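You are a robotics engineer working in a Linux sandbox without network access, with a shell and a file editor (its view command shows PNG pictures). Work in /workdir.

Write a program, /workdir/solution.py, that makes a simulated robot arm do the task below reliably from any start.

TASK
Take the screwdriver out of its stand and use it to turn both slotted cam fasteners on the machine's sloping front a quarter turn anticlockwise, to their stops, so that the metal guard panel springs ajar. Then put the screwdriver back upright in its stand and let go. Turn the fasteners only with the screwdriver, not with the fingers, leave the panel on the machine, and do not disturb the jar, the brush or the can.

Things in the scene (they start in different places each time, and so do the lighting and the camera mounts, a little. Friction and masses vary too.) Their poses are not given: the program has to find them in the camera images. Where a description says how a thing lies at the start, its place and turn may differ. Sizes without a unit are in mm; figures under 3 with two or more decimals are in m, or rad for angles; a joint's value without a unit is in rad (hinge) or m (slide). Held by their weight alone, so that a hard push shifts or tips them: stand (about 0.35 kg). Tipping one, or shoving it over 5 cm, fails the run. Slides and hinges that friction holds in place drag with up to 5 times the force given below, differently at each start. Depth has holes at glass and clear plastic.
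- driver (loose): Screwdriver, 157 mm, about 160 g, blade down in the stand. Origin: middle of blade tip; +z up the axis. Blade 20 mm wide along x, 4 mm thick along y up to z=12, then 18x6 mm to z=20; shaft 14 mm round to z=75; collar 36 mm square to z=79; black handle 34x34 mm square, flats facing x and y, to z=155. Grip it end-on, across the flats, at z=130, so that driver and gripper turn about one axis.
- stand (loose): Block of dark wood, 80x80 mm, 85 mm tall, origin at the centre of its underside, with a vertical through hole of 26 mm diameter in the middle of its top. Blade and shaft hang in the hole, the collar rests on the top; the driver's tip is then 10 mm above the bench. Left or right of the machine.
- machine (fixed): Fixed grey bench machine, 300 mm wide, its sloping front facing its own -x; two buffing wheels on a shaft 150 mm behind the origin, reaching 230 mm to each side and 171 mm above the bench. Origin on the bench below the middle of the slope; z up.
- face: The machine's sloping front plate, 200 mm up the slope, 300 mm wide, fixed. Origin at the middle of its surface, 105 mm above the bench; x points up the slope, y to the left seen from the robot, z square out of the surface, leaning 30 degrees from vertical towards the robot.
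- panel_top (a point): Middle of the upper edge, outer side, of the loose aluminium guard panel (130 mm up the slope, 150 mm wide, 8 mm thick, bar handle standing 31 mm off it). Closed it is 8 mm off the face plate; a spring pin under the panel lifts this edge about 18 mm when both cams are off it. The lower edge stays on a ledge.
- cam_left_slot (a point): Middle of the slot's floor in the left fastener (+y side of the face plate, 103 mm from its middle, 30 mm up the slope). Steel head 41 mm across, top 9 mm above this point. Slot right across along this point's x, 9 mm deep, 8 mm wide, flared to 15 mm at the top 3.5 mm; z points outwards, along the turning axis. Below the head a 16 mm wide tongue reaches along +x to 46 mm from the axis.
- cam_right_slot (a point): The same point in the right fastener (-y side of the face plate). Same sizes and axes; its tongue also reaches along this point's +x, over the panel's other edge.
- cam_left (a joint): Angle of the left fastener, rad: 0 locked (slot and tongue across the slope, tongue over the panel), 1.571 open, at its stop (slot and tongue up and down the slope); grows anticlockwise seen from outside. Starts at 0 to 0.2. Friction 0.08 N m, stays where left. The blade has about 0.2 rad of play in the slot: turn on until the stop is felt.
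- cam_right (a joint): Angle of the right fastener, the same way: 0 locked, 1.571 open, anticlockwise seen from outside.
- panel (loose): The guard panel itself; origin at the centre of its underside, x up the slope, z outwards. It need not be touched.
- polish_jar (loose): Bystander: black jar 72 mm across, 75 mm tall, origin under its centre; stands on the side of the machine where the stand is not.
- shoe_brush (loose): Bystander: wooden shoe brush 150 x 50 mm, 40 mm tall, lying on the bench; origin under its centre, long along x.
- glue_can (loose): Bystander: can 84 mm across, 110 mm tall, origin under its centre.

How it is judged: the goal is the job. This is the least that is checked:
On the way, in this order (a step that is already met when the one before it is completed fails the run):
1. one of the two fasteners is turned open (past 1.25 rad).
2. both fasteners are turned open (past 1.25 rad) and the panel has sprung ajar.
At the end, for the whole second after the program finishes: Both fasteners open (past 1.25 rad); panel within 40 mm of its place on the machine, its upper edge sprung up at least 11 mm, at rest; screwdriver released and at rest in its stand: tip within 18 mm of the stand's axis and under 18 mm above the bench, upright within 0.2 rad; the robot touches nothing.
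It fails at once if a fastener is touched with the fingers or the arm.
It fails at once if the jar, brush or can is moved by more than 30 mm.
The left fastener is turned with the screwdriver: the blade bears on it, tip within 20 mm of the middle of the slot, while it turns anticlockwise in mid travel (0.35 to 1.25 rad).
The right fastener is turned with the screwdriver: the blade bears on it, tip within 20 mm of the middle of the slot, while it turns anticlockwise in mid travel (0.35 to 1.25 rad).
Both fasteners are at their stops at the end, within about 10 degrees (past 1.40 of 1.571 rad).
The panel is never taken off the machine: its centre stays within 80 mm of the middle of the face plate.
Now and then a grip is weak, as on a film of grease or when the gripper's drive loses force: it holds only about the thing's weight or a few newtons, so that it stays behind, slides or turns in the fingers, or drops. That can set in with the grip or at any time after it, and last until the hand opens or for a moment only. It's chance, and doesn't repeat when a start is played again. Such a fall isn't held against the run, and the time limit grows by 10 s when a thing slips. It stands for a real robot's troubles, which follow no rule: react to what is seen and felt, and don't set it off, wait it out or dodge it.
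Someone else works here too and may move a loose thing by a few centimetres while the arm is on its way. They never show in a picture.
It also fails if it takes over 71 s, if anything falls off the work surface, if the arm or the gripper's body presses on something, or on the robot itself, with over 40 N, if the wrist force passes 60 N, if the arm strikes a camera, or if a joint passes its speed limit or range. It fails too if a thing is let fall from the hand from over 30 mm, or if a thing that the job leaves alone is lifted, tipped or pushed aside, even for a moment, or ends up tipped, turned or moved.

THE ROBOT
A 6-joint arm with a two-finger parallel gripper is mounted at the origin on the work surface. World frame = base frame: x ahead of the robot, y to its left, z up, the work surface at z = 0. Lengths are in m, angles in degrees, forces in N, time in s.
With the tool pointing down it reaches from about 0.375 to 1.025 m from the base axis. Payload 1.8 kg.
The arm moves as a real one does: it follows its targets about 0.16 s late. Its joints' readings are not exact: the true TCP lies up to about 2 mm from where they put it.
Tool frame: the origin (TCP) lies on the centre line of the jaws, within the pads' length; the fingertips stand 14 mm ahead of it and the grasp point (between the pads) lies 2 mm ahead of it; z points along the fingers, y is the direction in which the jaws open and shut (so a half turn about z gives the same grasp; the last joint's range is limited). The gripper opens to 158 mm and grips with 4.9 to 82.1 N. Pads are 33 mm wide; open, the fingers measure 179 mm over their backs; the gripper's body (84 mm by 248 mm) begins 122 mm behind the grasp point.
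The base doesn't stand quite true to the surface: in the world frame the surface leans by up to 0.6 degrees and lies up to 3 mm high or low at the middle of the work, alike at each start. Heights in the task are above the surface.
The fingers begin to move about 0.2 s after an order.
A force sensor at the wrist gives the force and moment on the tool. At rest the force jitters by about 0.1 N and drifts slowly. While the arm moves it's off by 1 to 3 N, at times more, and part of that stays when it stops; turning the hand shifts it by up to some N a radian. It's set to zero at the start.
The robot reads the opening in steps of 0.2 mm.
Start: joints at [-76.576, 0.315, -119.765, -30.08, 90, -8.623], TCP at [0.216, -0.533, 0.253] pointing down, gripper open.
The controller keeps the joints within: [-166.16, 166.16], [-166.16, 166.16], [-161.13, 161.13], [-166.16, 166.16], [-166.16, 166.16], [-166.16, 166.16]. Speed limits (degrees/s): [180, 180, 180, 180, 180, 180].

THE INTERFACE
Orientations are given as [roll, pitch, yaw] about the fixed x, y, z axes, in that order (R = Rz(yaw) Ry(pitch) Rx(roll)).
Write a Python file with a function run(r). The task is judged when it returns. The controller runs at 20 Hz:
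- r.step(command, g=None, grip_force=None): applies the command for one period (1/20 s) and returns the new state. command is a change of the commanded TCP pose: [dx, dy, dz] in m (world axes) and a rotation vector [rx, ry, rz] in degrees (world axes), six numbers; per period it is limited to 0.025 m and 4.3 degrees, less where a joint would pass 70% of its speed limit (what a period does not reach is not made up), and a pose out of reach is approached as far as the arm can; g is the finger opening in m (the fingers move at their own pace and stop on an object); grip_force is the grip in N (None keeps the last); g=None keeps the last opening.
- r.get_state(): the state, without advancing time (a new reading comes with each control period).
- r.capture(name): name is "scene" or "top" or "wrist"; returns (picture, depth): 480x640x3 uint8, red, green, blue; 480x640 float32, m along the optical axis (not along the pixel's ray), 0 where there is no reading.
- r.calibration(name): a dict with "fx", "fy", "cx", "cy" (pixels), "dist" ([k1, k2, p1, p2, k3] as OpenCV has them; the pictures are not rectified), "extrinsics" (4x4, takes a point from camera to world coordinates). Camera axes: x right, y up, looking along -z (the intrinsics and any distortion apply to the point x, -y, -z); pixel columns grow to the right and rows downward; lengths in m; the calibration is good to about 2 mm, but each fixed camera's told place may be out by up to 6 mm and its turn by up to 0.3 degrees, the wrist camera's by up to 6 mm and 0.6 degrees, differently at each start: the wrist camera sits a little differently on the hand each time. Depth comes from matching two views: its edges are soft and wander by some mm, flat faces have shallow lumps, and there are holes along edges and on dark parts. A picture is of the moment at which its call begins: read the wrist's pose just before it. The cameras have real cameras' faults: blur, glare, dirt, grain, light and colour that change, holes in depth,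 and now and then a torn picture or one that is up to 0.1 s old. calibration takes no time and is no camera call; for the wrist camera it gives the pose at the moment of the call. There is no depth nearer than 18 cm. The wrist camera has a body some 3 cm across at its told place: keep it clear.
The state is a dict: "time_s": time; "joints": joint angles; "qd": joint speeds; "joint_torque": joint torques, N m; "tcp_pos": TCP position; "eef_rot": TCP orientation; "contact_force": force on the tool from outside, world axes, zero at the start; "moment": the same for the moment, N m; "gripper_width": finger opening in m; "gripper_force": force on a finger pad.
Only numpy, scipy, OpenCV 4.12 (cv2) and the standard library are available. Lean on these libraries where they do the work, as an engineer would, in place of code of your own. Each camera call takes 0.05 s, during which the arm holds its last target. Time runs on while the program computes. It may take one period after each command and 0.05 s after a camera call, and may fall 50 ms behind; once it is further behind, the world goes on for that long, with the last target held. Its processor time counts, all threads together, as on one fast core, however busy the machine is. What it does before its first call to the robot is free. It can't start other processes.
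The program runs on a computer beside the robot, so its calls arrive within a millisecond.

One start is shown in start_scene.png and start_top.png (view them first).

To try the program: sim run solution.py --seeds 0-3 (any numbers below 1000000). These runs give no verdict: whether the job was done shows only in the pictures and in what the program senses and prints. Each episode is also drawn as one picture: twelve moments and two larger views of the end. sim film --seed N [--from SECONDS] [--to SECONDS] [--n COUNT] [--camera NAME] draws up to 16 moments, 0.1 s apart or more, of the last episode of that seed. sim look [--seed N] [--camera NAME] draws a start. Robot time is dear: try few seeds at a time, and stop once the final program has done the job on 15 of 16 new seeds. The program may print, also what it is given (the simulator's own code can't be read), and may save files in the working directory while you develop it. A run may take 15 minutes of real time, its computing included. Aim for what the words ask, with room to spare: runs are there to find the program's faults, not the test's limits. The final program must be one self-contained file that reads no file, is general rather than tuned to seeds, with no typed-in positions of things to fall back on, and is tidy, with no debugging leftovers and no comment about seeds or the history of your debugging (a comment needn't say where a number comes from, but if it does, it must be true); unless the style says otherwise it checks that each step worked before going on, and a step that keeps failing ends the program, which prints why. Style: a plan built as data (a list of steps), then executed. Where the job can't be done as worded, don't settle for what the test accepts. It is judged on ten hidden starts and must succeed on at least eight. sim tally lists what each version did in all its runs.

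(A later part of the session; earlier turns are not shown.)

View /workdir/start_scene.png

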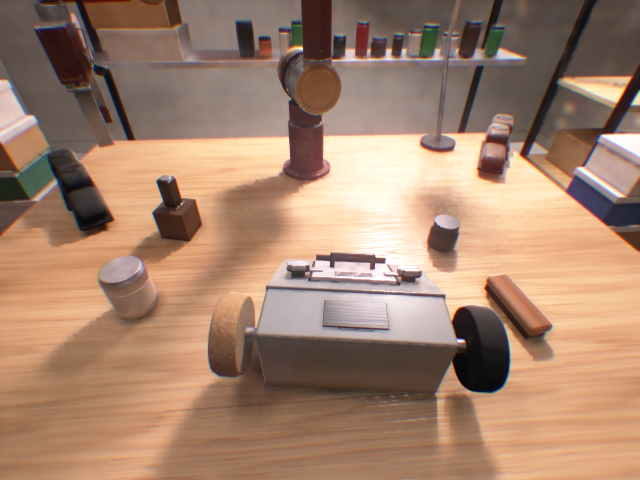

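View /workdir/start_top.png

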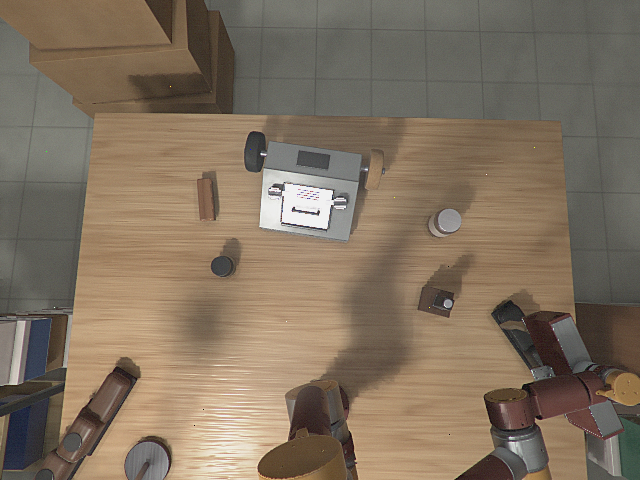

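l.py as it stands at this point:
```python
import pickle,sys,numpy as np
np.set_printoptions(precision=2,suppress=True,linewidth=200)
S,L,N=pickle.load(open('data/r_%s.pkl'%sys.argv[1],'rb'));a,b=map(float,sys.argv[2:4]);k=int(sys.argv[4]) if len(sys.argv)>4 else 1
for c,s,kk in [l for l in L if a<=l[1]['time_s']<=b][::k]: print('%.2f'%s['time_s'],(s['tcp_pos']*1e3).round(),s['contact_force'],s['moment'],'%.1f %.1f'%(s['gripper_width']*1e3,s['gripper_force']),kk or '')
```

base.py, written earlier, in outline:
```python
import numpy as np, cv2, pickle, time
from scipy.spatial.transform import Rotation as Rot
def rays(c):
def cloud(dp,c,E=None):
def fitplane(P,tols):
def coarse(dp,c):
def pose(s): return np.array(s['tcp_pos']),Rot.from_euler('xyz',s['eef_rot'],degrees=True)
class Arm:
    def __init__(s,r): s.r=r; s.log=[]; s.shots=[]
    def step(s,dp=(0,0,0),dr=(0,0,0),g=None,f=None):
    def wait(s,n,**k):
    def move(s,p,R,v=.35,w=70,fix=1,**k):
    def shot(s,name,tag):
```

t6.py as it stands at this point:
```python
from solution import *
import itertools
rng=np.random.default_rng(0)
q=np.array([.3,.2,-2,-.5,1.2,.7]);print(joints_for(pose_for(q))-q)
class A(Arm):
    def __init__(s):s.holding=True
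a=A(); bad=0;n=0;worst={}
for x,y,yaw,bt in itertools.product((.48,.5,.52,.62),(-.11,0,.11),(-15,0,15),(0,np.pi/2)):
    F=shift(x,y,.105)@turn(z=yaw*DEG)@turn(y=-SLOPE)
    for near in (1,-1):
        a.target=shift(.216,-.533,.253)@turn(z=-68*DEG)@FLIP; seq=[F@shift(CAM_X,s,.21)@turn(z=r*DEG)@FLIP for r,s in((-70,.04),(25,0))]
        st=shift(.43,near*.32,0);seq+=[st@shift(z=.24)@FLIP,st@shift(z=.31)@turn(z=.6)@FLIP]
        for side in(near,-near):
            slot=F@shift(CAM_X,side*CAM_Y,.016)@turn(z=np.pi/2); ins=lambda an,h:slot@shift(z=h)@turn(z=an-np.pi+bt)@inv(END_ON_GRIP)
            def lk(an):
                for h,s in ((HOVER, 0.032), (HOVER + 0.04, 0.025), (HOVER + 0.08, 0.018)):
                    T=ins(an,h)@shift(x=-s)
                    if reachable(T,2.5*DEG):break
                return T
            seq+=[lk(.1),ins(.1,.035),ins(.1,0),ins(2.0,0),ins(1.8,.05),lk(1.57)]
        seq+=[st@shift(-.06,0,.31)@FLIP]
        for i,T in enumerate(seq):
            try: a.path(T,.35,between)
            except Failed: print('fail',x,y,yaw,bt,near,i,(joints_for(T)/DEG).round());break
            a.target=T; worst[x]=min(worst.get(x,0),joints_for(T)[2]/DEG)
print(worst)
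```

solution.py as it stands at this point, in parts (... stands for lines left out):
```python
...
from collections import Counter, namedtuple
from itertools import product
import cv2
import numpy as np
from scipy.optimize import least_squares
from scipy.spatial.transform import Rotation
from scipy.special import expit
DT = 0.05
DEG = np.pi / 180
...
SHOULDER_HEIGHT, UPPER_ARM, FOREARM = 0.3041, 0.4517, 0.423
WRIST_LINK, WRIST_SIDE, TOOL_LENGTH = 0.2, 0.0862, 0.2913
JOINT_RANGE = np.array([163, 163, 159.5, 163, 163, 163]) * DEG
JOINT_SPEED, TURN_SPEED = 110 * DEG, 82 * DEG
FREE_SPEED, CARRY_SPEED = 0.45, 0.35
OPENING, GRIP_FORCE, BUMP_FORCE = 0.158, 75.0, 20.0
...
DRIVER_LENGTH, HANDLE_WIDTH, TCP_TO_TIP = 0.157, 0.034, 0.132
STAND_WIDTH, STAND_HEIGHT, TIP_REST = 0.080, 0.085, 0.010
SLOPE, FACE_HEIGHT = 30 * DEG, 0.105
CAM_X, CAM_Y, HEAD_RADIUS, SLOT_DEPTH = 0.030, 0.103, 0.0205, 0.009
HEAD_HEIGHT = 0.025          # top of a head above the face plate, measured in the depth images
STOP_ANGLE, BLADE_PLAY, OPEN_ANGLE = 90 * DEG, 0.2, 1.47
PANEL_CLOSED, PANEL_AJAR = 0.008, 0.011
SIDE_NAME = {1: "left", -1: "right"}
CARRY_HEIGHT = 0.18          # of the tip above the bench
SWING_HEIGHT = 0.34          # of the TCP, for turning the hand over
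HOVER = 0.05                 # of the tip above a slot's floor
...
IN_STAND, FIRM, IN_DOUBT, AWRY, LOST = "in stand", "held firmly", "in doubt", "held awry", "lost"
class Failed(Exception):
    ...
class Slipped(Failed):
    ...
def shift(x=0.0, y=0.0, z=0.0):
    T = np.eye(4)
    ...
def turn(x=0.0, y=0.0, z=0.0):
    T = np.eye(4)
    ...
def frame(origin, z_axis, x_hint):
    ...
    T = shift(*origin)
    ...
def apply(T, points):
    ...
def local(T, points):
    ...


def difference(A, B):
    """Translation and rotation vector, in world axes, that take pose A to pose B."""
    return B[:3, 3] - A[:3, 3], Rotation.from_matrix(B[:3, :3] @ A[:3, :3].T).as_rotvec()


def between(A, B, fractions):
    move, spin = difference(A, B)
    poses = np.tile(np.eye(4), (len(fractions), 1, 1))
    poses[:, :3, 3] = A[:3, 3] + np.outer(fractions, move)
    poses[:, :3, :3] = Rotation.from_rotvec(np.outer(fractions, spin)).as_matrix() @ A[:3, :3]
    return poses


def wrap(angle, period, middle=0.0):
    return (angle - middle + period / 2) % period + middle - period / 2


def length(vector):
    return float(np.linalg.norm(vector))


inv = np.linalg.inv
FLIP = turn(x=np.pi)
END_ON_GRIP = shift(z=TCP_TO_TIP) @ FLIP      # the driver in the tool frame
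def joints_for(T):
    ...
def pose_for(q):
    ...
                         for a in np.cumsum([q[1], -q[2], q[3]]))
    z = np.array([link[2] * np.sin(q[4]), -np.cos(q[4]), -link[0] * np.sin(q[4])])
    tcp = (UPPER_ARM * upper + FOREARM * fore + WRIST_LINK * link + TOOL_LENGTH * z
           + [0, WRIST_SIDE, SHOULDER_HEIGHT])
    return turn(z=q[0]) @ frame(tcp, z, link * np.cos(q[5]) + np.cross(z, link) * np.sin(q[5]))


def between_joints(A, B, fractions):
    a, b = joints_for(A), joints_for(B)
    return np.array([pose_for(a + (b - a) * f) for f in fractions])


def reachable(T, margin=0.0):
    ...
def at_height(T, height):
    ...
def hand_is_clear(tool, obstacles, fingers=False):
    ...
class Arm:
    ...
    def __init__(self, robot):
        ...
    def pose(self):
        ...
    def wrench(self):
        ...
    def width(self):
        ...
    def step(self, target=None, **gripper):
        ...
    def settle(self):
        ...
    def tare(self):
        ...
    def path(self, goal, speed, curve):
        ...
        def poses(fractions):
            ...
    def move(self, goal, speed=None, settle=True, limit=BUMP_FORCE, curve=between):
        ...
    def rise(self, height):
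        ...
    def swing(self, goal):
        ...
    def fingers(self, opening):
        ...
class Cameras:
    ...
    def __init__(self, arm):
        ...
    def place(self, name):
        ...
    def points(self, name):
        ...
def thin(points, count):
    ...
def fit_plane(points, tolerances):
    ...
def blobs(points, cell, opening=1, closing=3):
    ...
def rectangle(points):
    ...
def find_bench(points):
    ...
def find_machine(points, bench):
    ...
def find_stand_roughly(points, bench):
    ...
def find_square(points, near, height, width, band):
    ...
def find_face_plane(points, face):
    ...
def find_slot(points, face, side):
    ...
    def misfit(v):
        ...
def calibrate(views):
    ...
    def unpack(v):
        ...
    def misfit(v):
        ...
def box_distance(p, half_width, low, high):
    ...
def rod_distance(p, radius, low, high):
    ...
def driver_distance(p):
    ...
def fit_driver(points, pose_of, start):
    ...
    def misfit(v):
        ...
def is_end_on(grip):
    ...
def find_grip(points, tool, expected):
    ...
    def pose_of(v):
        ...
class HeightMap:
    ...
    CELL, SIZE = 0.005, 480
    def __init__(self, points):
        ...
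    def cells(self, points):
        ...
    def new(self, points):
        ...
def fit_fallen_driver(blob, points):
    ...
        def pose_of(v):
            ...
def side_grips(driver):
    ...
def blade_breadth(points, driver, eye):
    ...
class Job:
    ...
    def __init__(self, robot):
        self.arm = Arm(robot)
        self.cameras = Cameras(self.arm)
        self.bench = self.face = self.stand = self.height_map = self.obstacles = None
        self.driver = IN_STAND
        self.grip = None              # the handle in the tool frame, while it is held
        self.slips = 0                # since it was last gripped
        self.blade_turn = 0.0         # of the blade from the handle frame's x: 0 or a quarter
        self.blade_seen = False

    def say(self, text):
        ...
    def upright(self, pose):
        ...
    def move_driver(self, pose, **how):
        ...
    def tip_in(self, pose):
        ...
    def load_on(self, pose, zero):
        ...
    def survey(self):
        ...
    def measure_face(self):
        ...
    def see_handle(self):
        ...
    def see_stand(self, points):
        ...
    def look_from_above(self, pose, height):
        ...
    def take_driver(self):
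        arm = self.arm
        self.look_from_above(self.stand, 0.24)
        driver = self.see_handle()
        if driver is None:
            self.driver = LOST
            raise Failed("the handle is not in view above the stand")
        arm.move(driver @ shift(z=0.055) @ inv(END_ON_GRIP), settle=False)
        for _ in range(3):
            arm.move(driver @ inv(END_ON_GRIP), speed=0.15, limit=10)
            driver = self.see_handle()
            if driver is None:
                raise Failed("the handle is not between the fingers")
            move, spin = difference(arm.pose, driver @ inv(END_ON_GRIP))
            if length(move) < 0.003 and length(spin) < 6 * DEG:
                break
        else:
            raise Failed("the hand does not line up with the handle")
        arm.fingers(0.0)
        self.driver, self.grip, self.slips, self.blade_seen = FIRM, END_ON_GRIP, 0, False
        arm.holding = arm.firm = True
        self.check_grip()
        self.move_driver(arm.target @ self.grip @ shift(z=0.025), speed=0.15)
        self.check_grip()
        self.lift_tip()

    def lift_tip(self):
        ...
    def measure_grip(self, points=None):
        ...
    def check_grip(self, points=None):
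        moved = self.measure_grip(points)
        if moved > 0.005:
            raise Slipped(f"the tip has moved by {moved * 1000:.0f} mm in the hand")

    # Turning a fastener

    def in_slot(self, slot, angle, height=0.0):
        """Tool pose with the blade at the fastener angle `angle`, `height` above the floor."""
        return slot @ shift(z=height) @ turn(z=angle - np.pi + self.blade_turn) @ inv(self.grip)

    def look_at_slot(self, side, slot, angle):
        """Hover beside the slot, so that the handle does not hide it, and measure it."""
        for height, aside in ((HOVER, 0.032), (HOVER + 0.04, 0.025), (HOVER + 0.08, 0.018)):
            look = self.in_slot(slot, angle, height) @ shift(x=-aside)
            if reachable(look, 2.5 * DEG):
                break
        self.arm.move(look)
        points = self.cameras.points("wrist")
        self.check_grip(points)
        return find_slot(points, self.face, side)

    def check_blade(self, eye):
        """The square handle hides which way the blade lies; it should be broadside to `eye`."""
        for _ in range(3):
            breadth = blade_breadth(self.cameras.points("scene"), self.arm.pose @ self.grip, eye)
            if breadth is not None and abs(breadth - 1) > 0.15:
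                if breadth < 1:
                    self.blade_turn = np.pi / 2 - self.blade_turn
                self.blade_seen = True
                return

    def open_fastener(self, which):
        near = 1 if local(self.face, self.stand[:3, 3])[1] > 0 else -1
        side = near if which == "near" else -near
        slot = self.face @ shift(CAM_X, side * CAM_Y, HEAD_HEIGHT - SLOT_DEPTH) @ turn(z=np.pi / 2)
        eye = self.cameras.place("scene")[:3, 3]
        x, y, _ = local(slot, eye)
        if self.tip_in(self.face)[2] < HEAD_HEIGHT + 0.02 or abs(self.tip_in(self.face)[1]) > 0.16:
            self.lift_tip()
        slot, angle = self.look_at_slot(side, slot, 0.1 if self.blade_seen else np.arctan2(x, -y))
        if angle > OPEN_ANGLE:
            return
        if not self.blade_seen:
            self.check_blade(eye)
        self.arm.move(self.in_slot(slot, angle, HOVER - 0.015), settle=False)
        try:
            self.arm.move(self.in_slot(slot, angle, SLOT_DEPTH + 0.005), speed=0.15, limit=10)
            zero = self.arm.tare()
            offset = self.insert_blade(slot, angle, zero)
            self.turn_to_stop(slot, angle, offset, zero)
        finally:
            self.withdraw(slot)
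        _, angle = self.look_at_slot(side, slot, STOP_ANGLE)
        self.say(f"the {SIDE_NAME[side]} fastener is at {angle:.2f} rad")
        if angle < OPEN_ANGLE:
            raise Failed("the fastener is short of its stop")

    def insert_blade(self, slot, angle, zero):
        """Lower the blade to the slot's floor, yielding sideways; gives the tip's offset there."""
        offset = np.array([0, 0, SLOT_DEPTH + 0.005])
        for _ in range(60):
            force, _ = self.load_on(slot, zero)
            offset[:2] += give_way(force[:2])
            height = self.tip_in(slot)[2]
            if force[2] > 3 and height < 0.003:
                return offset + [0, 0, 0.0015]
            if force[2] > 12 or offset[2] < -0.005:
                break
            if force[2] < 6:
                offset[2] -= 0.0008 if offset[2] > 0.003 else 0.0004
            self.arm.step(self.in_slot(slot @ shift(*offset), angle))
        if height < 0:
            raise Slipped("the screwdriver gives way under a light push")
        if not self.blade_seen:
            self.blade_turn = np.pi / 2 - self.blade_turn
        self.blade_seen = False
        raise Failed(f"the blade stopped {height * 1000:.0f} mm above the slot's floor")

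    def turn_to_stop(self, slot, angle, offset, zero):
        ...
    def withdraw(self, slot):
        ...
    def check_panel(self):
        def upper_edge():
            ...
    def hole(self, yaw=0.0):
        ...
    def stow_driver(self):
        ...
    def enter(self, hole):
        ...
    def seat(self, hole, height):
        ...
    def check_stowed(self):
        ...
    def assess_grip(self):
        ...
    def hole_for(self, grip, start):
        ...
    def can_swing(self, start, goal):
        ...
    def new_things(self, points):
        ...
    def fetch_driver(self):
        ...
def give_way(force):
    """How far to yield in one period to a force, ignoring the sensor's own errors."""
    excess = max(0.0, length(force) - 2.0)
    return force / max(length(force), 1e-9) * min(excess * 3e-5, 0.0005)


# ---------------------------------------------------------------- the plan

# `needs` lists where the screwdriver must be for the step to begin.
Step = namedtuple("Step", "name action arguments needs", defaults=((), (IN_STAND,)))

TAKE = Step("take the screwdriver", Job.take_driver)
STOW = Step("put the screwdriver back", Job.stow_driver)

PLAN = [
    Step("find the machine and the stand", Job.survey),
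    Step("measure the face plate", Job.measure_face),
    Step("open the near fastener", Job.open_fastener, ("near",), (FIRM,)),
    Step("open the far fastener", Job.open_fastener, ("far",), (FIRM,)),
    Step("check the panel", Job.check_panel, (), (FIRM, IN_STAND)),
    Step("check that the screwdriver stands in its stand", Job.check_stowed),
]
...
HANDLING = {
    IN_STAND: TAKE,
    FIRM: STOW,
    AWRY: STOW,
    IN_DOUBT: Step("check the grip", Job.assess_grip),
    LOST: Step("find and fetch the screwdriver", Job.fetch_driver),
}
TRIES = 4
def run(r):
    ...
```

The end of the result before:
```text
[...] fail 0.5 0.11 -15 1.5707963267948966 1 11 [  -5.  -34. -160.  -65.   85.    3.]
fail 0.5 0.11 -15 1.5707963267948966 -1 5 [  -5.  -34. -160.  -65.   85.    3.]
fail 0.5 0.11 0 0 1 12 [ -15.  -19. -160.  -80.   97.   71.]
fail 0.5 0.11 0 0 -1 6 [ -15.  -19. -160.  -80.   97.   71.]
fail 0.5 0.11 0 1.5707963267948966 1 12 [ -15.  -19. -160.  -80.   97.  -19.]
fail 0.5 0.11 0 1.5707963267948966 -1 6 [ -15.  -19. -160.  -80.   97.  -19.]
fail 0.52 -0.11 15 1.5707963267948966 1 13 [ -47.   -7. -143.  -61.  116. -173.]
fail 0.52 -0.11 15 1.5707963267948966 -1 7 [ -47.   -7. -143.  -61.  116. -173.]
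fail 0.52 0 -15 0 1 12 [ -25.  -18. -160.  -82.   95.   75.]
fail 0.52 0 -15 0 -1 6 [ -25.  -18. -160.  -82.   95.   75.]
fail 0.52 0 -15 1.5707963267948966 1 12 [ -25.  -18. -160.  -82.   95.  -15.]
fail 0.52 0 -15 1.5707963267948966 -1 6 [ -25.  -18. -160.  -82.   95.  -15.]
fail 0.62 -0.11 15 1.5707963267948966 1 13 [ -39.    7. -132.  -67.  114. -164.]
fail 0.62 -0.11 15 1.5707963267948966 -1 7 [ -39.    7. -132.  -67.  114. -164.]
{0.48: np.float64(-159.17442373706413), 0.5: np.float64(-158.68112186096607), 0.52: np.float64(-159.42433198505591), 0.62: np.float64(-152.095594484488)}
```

```bash
cd /workdir; cat > ed.py <<'E'
s=open('solution.py').read()
def rep(a,b):
    global s
    assert s.count(a)==1,(s.count(a),a)
    s=s.replace(a,b)
def cut(a,b,new):
    global s
    i=s.index(a);j=s.index(b,i) if b else len(s)
    s=s[:i]+new+s[j:]
def save(): open('solution.py','w').write(s)
E
python3 - <<'E'
from ed import *
cut("def between(A","def wrap","")
rep("def between_joints(",'''def between(A, B, fractions):
    """Poses on the straight line from A to B; the last joint turns without crossing its gap."""
    roll = np.nan_to_num(joints_for(B)[5] - joints_for(A)[5])
    roll = 0.0 if abs(roll) < np.pi / 2 else roll
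    move, spin = difference(A, B @ turn(z=-roll))
    poses = np.tile(np.eye(4), (len(fractions), 1, 1))
    poses[:, :3, 3] = A[:3, 3] + np.outer(fractions, move)
    poses[:, :3, :3] = (Rotation.from_rotvec(np.outer(fractions, spin)).as_matrix() @ A[:3, :3]
                        @ Rotation.from_euler("z", fractions * roll).as_matrix())
    return poses


def between_joints(''')
cut("    def in_slot(","    def look_at_slot",'''    def in_slot(self, slot, angle, height=0.0):
        """Tool pose with the blade at the fastener angle `angle`, `height` above the floor."""
        return slot @ shift(z=height) @ turn(z=angle + self.blade_turn) @ inv(self.grip)

    def choose_half_turn(self, slot):
        """The blade fits either way round: leave the last joint the most room for the turn."""
        if abs(joints_for(self.in_slot(slot, 55 * DEG))[5]) > np.pi / 2:
            self.blade_turn += np.pi

''')
rep('''                    self.blade_turn = np.pi / 2 - self.blade_turn
                self.blade_seen''','''                    self.blade_turn += np.pi / 2
                self.blade_seen''')
rep("self.blade_turn = np.pi / 2 - self.blade_turn","self.blade_turn += np.pi / 2")
rep("# of the blade from the handle frame's x: 0 or a quarter","# of the handle's frame from the slot, in whole quarters")
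rep('''            self.lift_tip()
        slot, angle =''','''            self.lift_tip()
        self.choose_half_turn(slot)
        slot, angle =''')
rep('''            self.check_blade(eye)
''','''            self.check_blade(eye)
            self.choose_half_turn(slot)
        for lean in np.arange(0, 6) * DEG:      # a slight lean spares a tightly folded elbow
            if all(reachable(self.in_slot(slot @ turn(x=lean), angle, height), DEG)
                   for height in (0, HOVER)):
                slot = slot @ turn(x=lean)
                break
        else:
            raise Failed("the fastener is out of the arm's reach")
''')
save()
t=open('t6.py').read()
t=t.replace("slot=F@shift(CAM_X,side*CAM_Y,.016)@turn(z=np.pi/2); ins=lambda an,h:slot@shift(z=h)@turn(z=an-np.pi+bt)@inv(END_ON_GRIP)","""slot=F@shift(CAM_X,side*CAM_Y,.016)@turn(z=np.pi/2); ins=lambda an,h:slot@shift(z=h)@turn(z=an+bt)@inv(END_ON_GRIP)
            if abs(joints_for(ins(.96,0))[5])>np.pi/2: bt+=np.pi
            for k in range(6):
                if reachable(ins(.1,0),DEG) and reachable(ins(.1,.05),DEG):break
                slot=slot@turn(x=DEG)""")
open('t6.py','w').write(t)
E
python3 t6.py | tail; 
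cat > inj.py <<'E'

# development only: fault injection, chosen per start
def inject(R):
    key=abs(R.r.calibration('top')['extrinsics'][0][3])*1e7%1e5
    mode,t0=FAULTS.get('%05d'%key,('none',0)); print('inject',mode,t0)
    step=R.step; st={'on':False,'done':False}
    if mode=='cross':
        sh=Job.see_handle
        def see(self):
            d=sh(self)
            if d is None: return d
            return max((d@turn(z=k*np.pi/2) for k in range(4)),key=lambda T:T[1,0]+.3*T[:3,0]@self.arm.pose[:3,0])
        Job.see_handle=see; return
    def s2(c,**k):
        t=R.r.get_state()['time_s']
        if mode!='none' and not st['done'] and t>=t0:
            if mode=='drop':
                if t<t0+.3: k=dict(g=.045)
                else: k=dict(g=0.); st['done']=True
            elif mode=='weak':
                if k.get('g',0)>.05: st['done']=True
                else: k=dict(k,grip_force=4.9)
        return step(c,**k)
    R.step=s2
E
cat > goi.sh <<'E'
(cat solution.py rec.py inj.py; echo "FAULTS=$2") > dev.py; sim run dev.py --seeds $1 | grep -v -e 'find the mach' -e 'measure the face' -e printed
E
sh goi.sh 2-5 "{'06312':('drop',10.4),'36646':('cross',0),'02496':('weak',11),'90939':('drop',20.3)}"
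```

```text
[ 1.11022302e-16 -5.55111512e-17 -4.44089210e-16 -2.22044605e-16
  0.00000000e+00  0.00000000e+00]
{0.48: np.float64(-158.4996793393512), 0.5: np.float64(-158.2967203913778), 0.52: np.float64(-158.45668651242693), 0.62: np.float64(-152.095594484488)}
seed 2: ran (24.4 s, 0.85 s of it while the program computed)
  peaks (forces smoothed over 0.04 s; joint_speed as a share of its limit): {'wrist_N': 3.3, 'joint_speed': 0.47}
    key 06312
    inject drop 10.4
      4.4 s  take the screwdriver
     10.1 s  open the near fastener
     10.7 s  that did not work: the grip has weakened
     10.7 s  check the grip
     11.1 s  that did not work: the fingers have closed on nothing
     11.1 s  check the grip
     11.3 s  find and fetch the screwdriver
     14.0 s  that did not work: the fallen screwdriver lies where it cannot be gripped safely
     14.0 s  find and fetch the screwdriver
     17.0 s  that did not work: the fallen screwdriver lies where it cannot be gripped safely
     17.0 s  find and fetch the screwdriver
     20.0 s  that did not work: the fallen screwdriver lies where it cannot be gripped safely
     20.0 s  find and fetch the screwdriver
     22.8 s  that did not work: the fallen screwdriver lies where it cannot be gripped safely
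     22.8 s  giving up, unable to find and fetch the screwdriver: the fallen screwdriver lies where it cannot be gripped safely
    grips 8.5s(0.6 -0.4 0.4°) 9.3s(0.4 -0.5 0.4°)
    q [ -77.  -31. -149.  -70.   88.  -42.] [  -7.    3. -120.  -17.  101.   72.]
    weak 2 [(11.27, 0.0, 0.5), (11.32, 0.0, 0.5)]
seed 3: ran (42.6 s, 0.15 s of it while the program computed)
  peaks (forces smoothed over 0.04 s; joint_speed as a share of its limit): {'wrist_N': 8.78, 'joint_speed': 0.6}
    key 36646
    inject cross 0
      4.5 s  take the screwdriver
     11.0 s  open the near fastener
     23.0 s  the left fastener is at 1.56 rad
     23.0 s  open the far fastener
     32.5 s  the right fastener is at 1.57 rad
     32.5 s  check the panel
     32.5 s  the panel has sprung up by 18 mm near its upper edge
     32.5 s  put the screwdriver back
     40.7 s  check that the screwdriver stands in its stand
     41.2 s  done
    grips 9.3s(0.2 -0.8 0.5°) 10.2s(0.5 -0.7 0.7°) 14.2s(0.7 -0.8 0.8°) 23.0s(-0.0 -0.8 0.4°) 24.8s(-0.3 -0.8 0.3°) 32.5s(-0.0 -0.8 0.5°) 35.2s(-0.3 -0.8 0.2°) 37.5s(-0.2 -0.7 0.4°)
    q [ -77.  -43. -157.  -84.   86. -142.] [  32.   11. -112.  -19.  109.  104.]
    weak 0 []
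seed 4: ran (45.47 s, 0.12 s of it while the program computed)
  peaks (forces smoothed over 0.04 s; joint_speed as a share of its limit): {'wrist_N': 9.82, 'joint_speed': 0.59}
    key 02496
    inject weak 11
      4.6 s  take the screwdriver
      8.7 s  that did not work: the grip has weakened
      8.7 s  check the grip
      9.2 s  put the screwdriver back
     11.2 s  take the screwdriver
     16.1 s  open the near fastener
     25.9 s  the right fastener is at 1.57 rad
     25.9 s  open the far fastener
     35.2 s  the left fastener is at 1.57 rad
     35.2 s  check the panel
     35.3 s  the panel has sprung up by 18 mm near its upper edge
     35.3 s  put the screwdriver back
     43.7 s  check that the screwdriver stands in its stand
     44.1 s  done
    grips 8.6s(0.3 -0.2 0.4°) 9.2s(0.6 0.9 0.5°) 14.4s(0.5 -0.7 0.3°) 15.3s(0.3 -0.8 0.3°) 18.4s(0.5 -0.9 0.4°) 25.9s(0.8 -0.8 0.5°) 27.9s(0.7 -0.8 0.5°) 35.2s(0.6 -0.8 0.4°) 38.1s(0.9 -0.8 0.6°) 40.5s(0.5 -0.8 0.4°)
    q [ -77.  -36. -156.  -87.   77.  -46.] [  18.   12. -113.  -20.   94.  109.]
    weak 24 [(8.67, 56.2, 33.8), (8.72, 10.0, 34.0), (8.77, 3.8, 34.0), (8.82, 3.3, 34.0), (8.87, 3.3, 34.0), (8.92, 3.3, 34.0), (8.97, 3.3, 34.0), (9.02, 3.3, 34.0), (9.07, 3.3, 34.0), (9.12, 3.3, 34.0), (9.17, 3.3, 34.0), (9.27, 3.3, 34.0)]
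seed 5: stopped at 29.20 s: the force at the wrist passed 60 N (29.2 s, 0.32 s of it while the program computed)
  peaks (forces smoothed over 0.04 s; joint_speed as a share of its limit): {'wrist_N': 64.38, 'joint_speed': 0.58}
    key 90939
    inject drop 20.3
      4.6 s  take the screwdriver
     10.6 s  open the near fastener
     20.0 s  the right fastener is at 1.58 rad
     20.0 s  open the far fastener
     20.6 s  that did not work: the grip has weakened
     20.6 s  check the grip
     21.0 s  that did not work: the fingers have closed on nothing
     21.0 s  check the grip
     21.2 s  find and fetch the screwdriver
    grips 8.9s(0.2 0.2 0.5°) 9.8s(0.8 0.1 0.7°) 12.6s(0.5 0.1 0.6°) 20.0s(0.8 0.1 0.7°)
    q [ -77.  -37. -155.  -83.   87. -125.] [  -2.   16. -120.   -3.  103.   74.]
    weak 2 [(21.16, 0.0, 0.5), (21.21, 0.0, 0.5)]
seed 2 drawn, picture: /workdir/pics/film_26_2.png
seed 3 drawn, picture: /workdir/pics/film_26_3.png
seed 4 drawn, picture: /workdir/pics/film_26_4.png
seed 5 drawn, picture: /workdir/pics/film_26_5.png
4 run
```

```bash
cd /workdir; python3 l.py 90939 26 30 3; sim film --seed 5 --from 26 --to 29.2 --n 8 --camera scene; ls pics
```

View /workdir/pics/film_26_5.png

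View /workdir/pics/film_26_2.png

```text
26.02 [400. -91. 337.] [ 0.82 -0.93  0.35] [-0.07 -0.07  0.04] 60.0 0.0 
26.17 [403. -59. 337.] [-2.25 -0.32  1.69] [-0.08 -0.08  0.04] 60.0 0.0 
26.32 [403. -28. 337.] [0.15 0.04 0.18] [-0.09 -0.13  0.04] 60.0 0.0 
26.47 [402.   3. 337.] [ 1.51 -0.59 -3.55] [-0.04 -0.14  0.04] 60.0 0.0 
26.62 [399.  28. 337.] [ 0.23  0.45 -1.77] [ 0.03 -0.13  0.03] 60.0 0.0 
26.77 [396.  41. 337.] [ 0.47  0.32 -0.49] [ 0.03 -0.14  0.03] 60.0 0.0 
26.92 [398.  44. 331.] [0.46 0.3  3.82] [-0.01 -0.09  0.03] 60.0 0.0 
27.07 [399.  44. 293.] [ 2.44 -2.15  0.13] [-0.03 -0.09  0.03] 60.0 0.0 
27.22 [399.  44. 232.] [-0.47  1.88  3.44] [-0.06 -0.09  0.02] 60.0 0.0 
27.37 [401.  43. 166.] [ 0.24  0.03 -1.63] [-0.08 -0.18  0.02] 60.0 0.0 
27.52 [398.  44. 112.] [ 0.07 -0.67 -1.27] [-0.08 -0.14  0.02] 60.0 0.0 
27.67 [397.  44.  85.] [-0.03 -1.43 -0.73] [-0.08 -0.14  0.01] 60.0 0.0 
27.82 [399.  44.  81.] [ 0.21 -0.76 -0.39] [-0.07 -0.15  0.02] 60.0 0.0 
27.97 [398.  44.  80.] [ 0.47 -0.35  0.3 ] [-0.09 -0.12  0.04] 60.0 0.0 
28.12 [397.  44.  79.] [ 0.08 -0.52  0.08] [-0.07 -0.14  0.03] 60.0 0.0 
28.27 [397.  44.  78.] [ 0.21 -0.09  0.21] [-0.07 -0.13  0.01] 60.0 0.0 
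28.42 [397.  44.  72.] [ 1.16 -1.02  0.29] [-0.08 -0.11  0.02] 60.0 0.0 
28.57 [395.  45.  62.] [-0.53 -0.12  0.14] [-0.08 -0.13  0.02] 60.0 0.0 
28.72 [394.  45.  50.] [-0.23 -1.44 -0.85] [-0.06 -0.12  0.02] 60.0 0.0 
28.87 [394.  46.  39.] [ 0.17 -0.87  0.  ] [-0.09 -0.15  0.03] 60.0 0.0 
29.02 [393.  46.  27.] [ 0.25 -0.36 -0.36] [-0.08 -0.13  0.03] 60.0 0.0 
29.17 [392.  46.  18.] [-30.43  -1.6   57.95] [1.01 7.43 0.61] 59.8 29.5 
picture: /workdir/pics/part_0_5.png
a.png
b.png
d0.png
d1.png
d2.png
f0.png
f1.png
f2.png
film_12_3.png
film_12_4.png
film_12_5.png
film_14_0.png
film_14_1.png
film_22_2.png
film_22_3.png
film_22_4.png
film_22_5.png
film_22_6.png
film_22_7.png
film_22_8.png
film_22_9.png
film_26_2.png
film_26_3.png
film_26_4.png
film_26_5.png
film_9_0.png
film_9_1.png
film_9_2.png
g0.png
g1.png
g2.png
look_1.png
part_0_5.png
```

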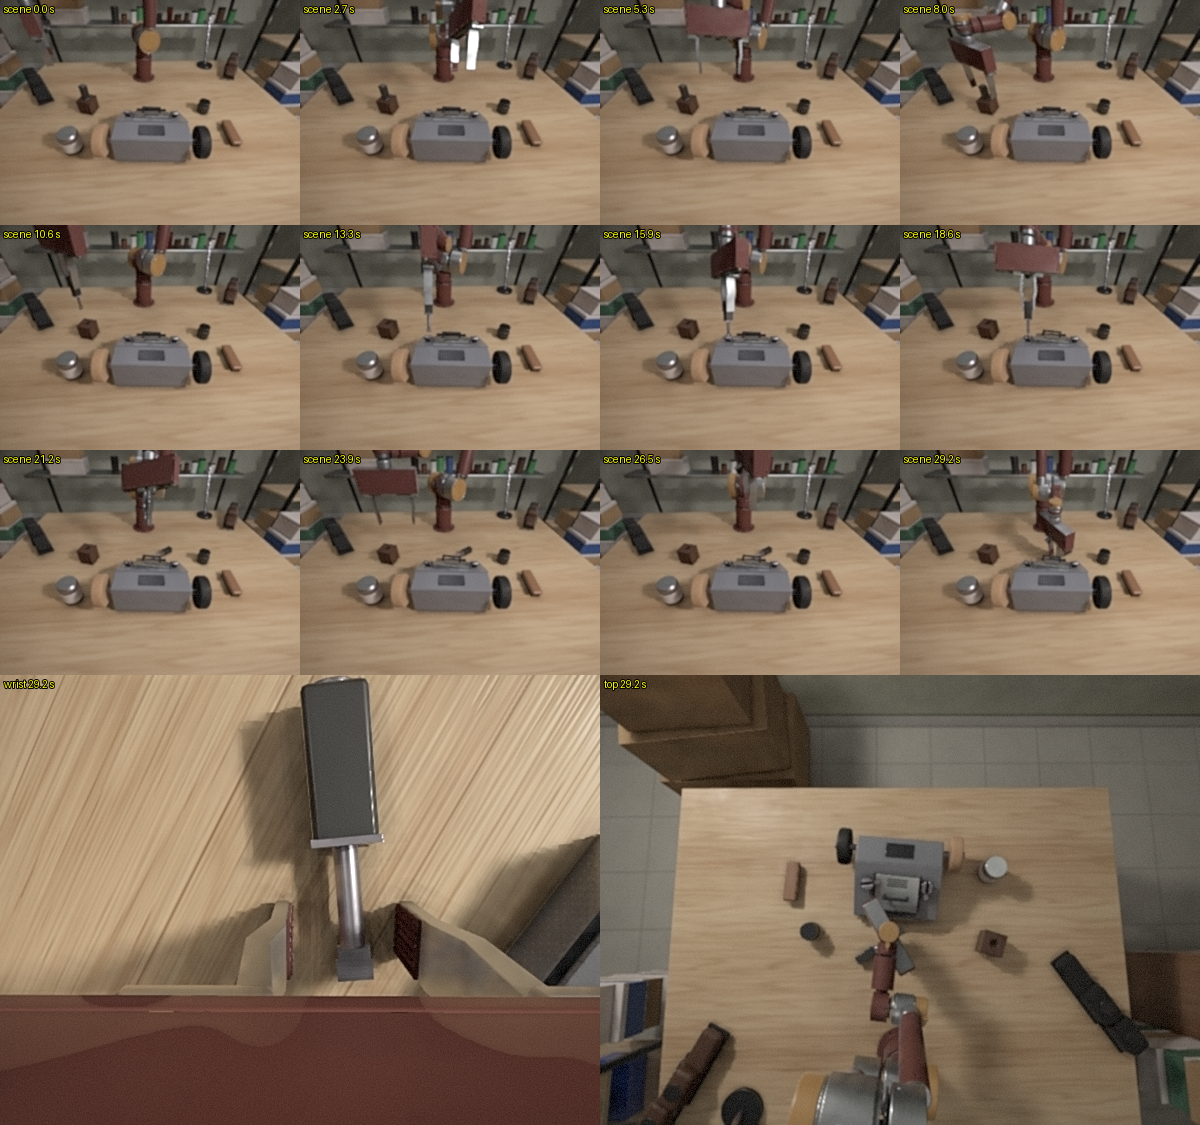

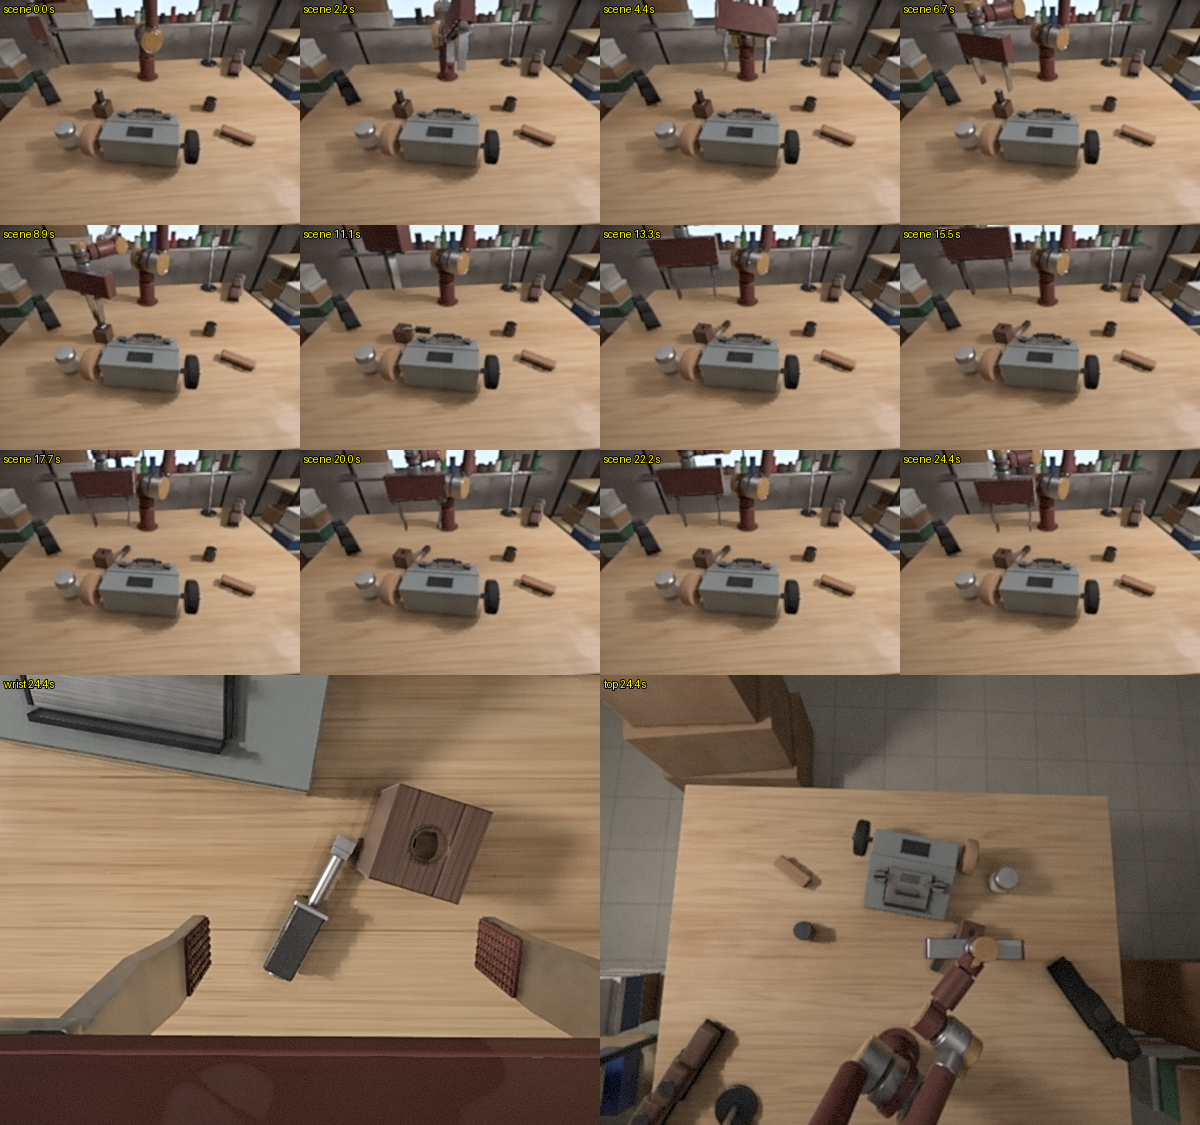

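```bash
cd /workdir; cp data/r_90939.pkl data/drop_a.pkl; cp data/r_06312.pkl data/drop_b.pkl; cat > t7.py <<'E'
import pickle,glob,time,numpy as np,cv2,sys
from solution import *
import base
np.set_printoptions(precision=3,suppress=True,linewidth=200)
def tp(st):
    T=shift(*st['tcp_pos']);T[:3,:3]=base.pose(st)[1].as_matrix();return T
class Fake:
    def __init__(s,S): s.S=S;s.i=0
    def get_state(s): return s.S[s.i][5]
    def calibration(s,n): return s.S[s.i][4] if s.S[s.i][1]==n else next(x[4] for x in s.S+SC if x[1]==n)
    def capture(s,n): return s.S[s.i][2:4]
SC=pickle.load(open('data/r_65945.pkl','rb'))[0]
def load(f):
    S,L,N=pickle.load(open(f,'rb'));r=Fake(S);j=Job(r);j.survey();V=[]
    for r.i in(1,2):
        P=j.cameras.points('wrist');F=find_face_plane(P,j.face);V.append((j.arm.pose,F[:3,2],{s:find_slot(P,F,s)[0][:3,3] for s in(1,-1)}))
    j.cameras.mount_error,j.face=calibrate(V);return S,r,j
if __name__=='__main__':
  for f in sys.argv[1:]:
    S,r,j=load(f);k=[i for i,s in enumerate(S) if s[1]=='top'][1]
    r.i=k-1;j.see_stand(j.cameras.points('wrist'));r.i=k+1;P=j.cameras.points('wrist');j.arm.target=j.arm.pose
    P=P[local(j.arm.pose,P)[:,2]>.03];B=j.new_things(P);print(f,[(len(b),b.mean(0),rectangle(b)[1]) for b in B])
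    t=time.time();D,sh=fit_fallen_driver(B[0],P);print(D,sh,time.time()-t)
    around=thin(P[np.abs(P-B[0].mean(0)).max(1)<.15],15000);around=around[driver_distance(local(D,around))>.007]
    for g,tool in side_grips(D):
        print(round(np.degrees(np.arctan2(-g[0,2],-g[2,2]))),tool[:3,3],(joints_for(tool)/DEG).round(),hand_is_clear(tool,around,True),hand_is_clear(tool,j.obstacles),j.can_swing(j.arm.pose,tool@shift(z=-.07)),j.hole_for(g,tool) is not None)
E
python3 t7.py data/drop_a.pkl data/drop_b.pkl
```

```text
data/drop_a.pkl [(1230, array([0.388, 0.055, 0.022]), array([0.025, 0.087]))]
[[ 0.083 -0.883  0.461  0.332]
 [-0.04  -0.465 -0.884  0.157]
 [ 0.996  0.055 -0.074  0.015]
 [ 0.     0.     0.     1.   ]] 0.7975609756097561 0.241469144821167
50 [0.391 0.046 0.016] [ -24.   21. -133.  -24.  113. -149.] False False True True
50 [0.398 0.032 0.015] [ -25.   21. -131.  -23.  113. -150.] False False True True
50 [0.384 0.059 0.017] [ -23.   20. -134.  -26.  114. -148.] False False True True
-50 [0.391 0.046 0.016] [ -24.   21. -133.  -24.  113.   31.] False False True True
-50 [0.398 0.032 0.015] [ -25.   21. -131.  -23.  113.   30.] False False True True
-50 [0.384 0.059 0.017] [ -23.   20. -134.  -26.  114.   32.] False False True True
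70 [0.391 0.046 0.013] [ -17.   15. -144.  -49.  105. -137.] False False True True
70 [0.398 0.033 0.012] [ -19.   15. -143.  -48.  104. -138.] False False True True
70 [0.384 0.059 0.014] [ -16.   14. -146.  -50.  105. -136.] False False True True
-70 [0.391 0.046 0.013] [ -17.   15. -144.  -49.  105.   43.] False False True True
-70 [0.398 0.033 0.012] [ -19.   15. -143.  -48.  104.   42.] False False True True
-70 [0.384 0.059 0.014] [ -16.   14. -146.  -50.  105.   44.] False False True True
90 [0.39  0.046 0.009] [  -7.   18. -153.  -76.   92. -125.] False True True True
90 [0.397 0.033 0.007] [  -9.   19. -152.  -75.   92. -127.] False False True True
90 [0.383 0.059 0.01 ] [  -5.   18. -154.  -76.   92. -123.] False True True False
-90 [0.39  0.046 0.009] [  -7.   18. -153.  -76.   92.   55.] False True True False
-90 [0.397 0.033 0.007] [  -9.   19. -152.  -75.   92.   53.] False False True False
-90 [0.383 0.059 0.01 ] [  -5.   18. -154.  -76.   92.   57.] False True True False
data/drop_b.pkl [(4066, array([ 0.349, -0.16 ,  0.032]), array([0.038, 0.157]))]
[[-0.005  0.451 -0.893  0.436]
 [ 0.007  0.893  0.451 -0.206]
 [ 1.    -0.004 -0.008  0.019]
 [ 0.     0.     0.     1.   ]] 0.9582309582309583 0.2685821056365967
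50 [ 0.324 -0.15   0.028] [ -53. -245. -157.  140.  106.  -21.] False False False False
50 [ 0.311 -0.143  0.028] [ -56. -238. -157.  135.  108.  -23.] False False False False
50 [ 0.337 -0.156  0.028] [ -51.  109. -157. -214.  105.  -19.] False False False False
-50 [ 0.324 -0.15   0.028] [ -53. -245. -157.  140.  106.  159.] False False False False
-50 [ 0.311 -0.143  0.028] [ -56. -238. -157.  135.  108.  157.] False False False False
-50 [ 0.337 -0.156  0.028] [ -51.  109. -157. -214.  105.  161.] False False False False
70 [ 0.324 -0.15   0.026] [ -43.   79. -169. -177.   96.  -16.] False False True True
70 [ 0.311 -0.143  0.025] [ -45.   89. -170. -189.   96.  -17.] False False True True
70 [ 0.337 -0.156  0.026] [ -42.   70. -167. -167.   95.  -15.] False False True True
-70 [ 0.324 -0.15   0.026] [ -43.   79. -169. -177.   96.  164.] False False False False
-70 [ 0.311 -0.143  0.025] [ -45.   89. -170. -189.   96.  163.] False False False False
-70 [ 0.337 -0.156  0.026] [ -42.   70. -167. -167.   95.  165.] False False False False
90 [ 0.324 -0.15   0.021] [ -39.   18. -161.  -90.   90.  -12.] False False True True
90 [ 0.311 -0.143  0.021] [ -39.   18. -163.  -92.   90.  -12.] False False True True
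90 [ 0.337 -0.156  0.021] [ -38.   18. -159.  -88.   90.  -11.] False False True True
-90 [ 0.324 -0.15   0.021] [ -39.   18. -161.  -90.   90.  168.] False False False False
-90 [ 0.311 -0.143  0.021] [ -39.   18. -163.  -92.   90.  168.] False False False False
-90 [ 0.337 -0.156  0.021] [ -38.   18. -159.  -88.   90.  169.] False False False False
```

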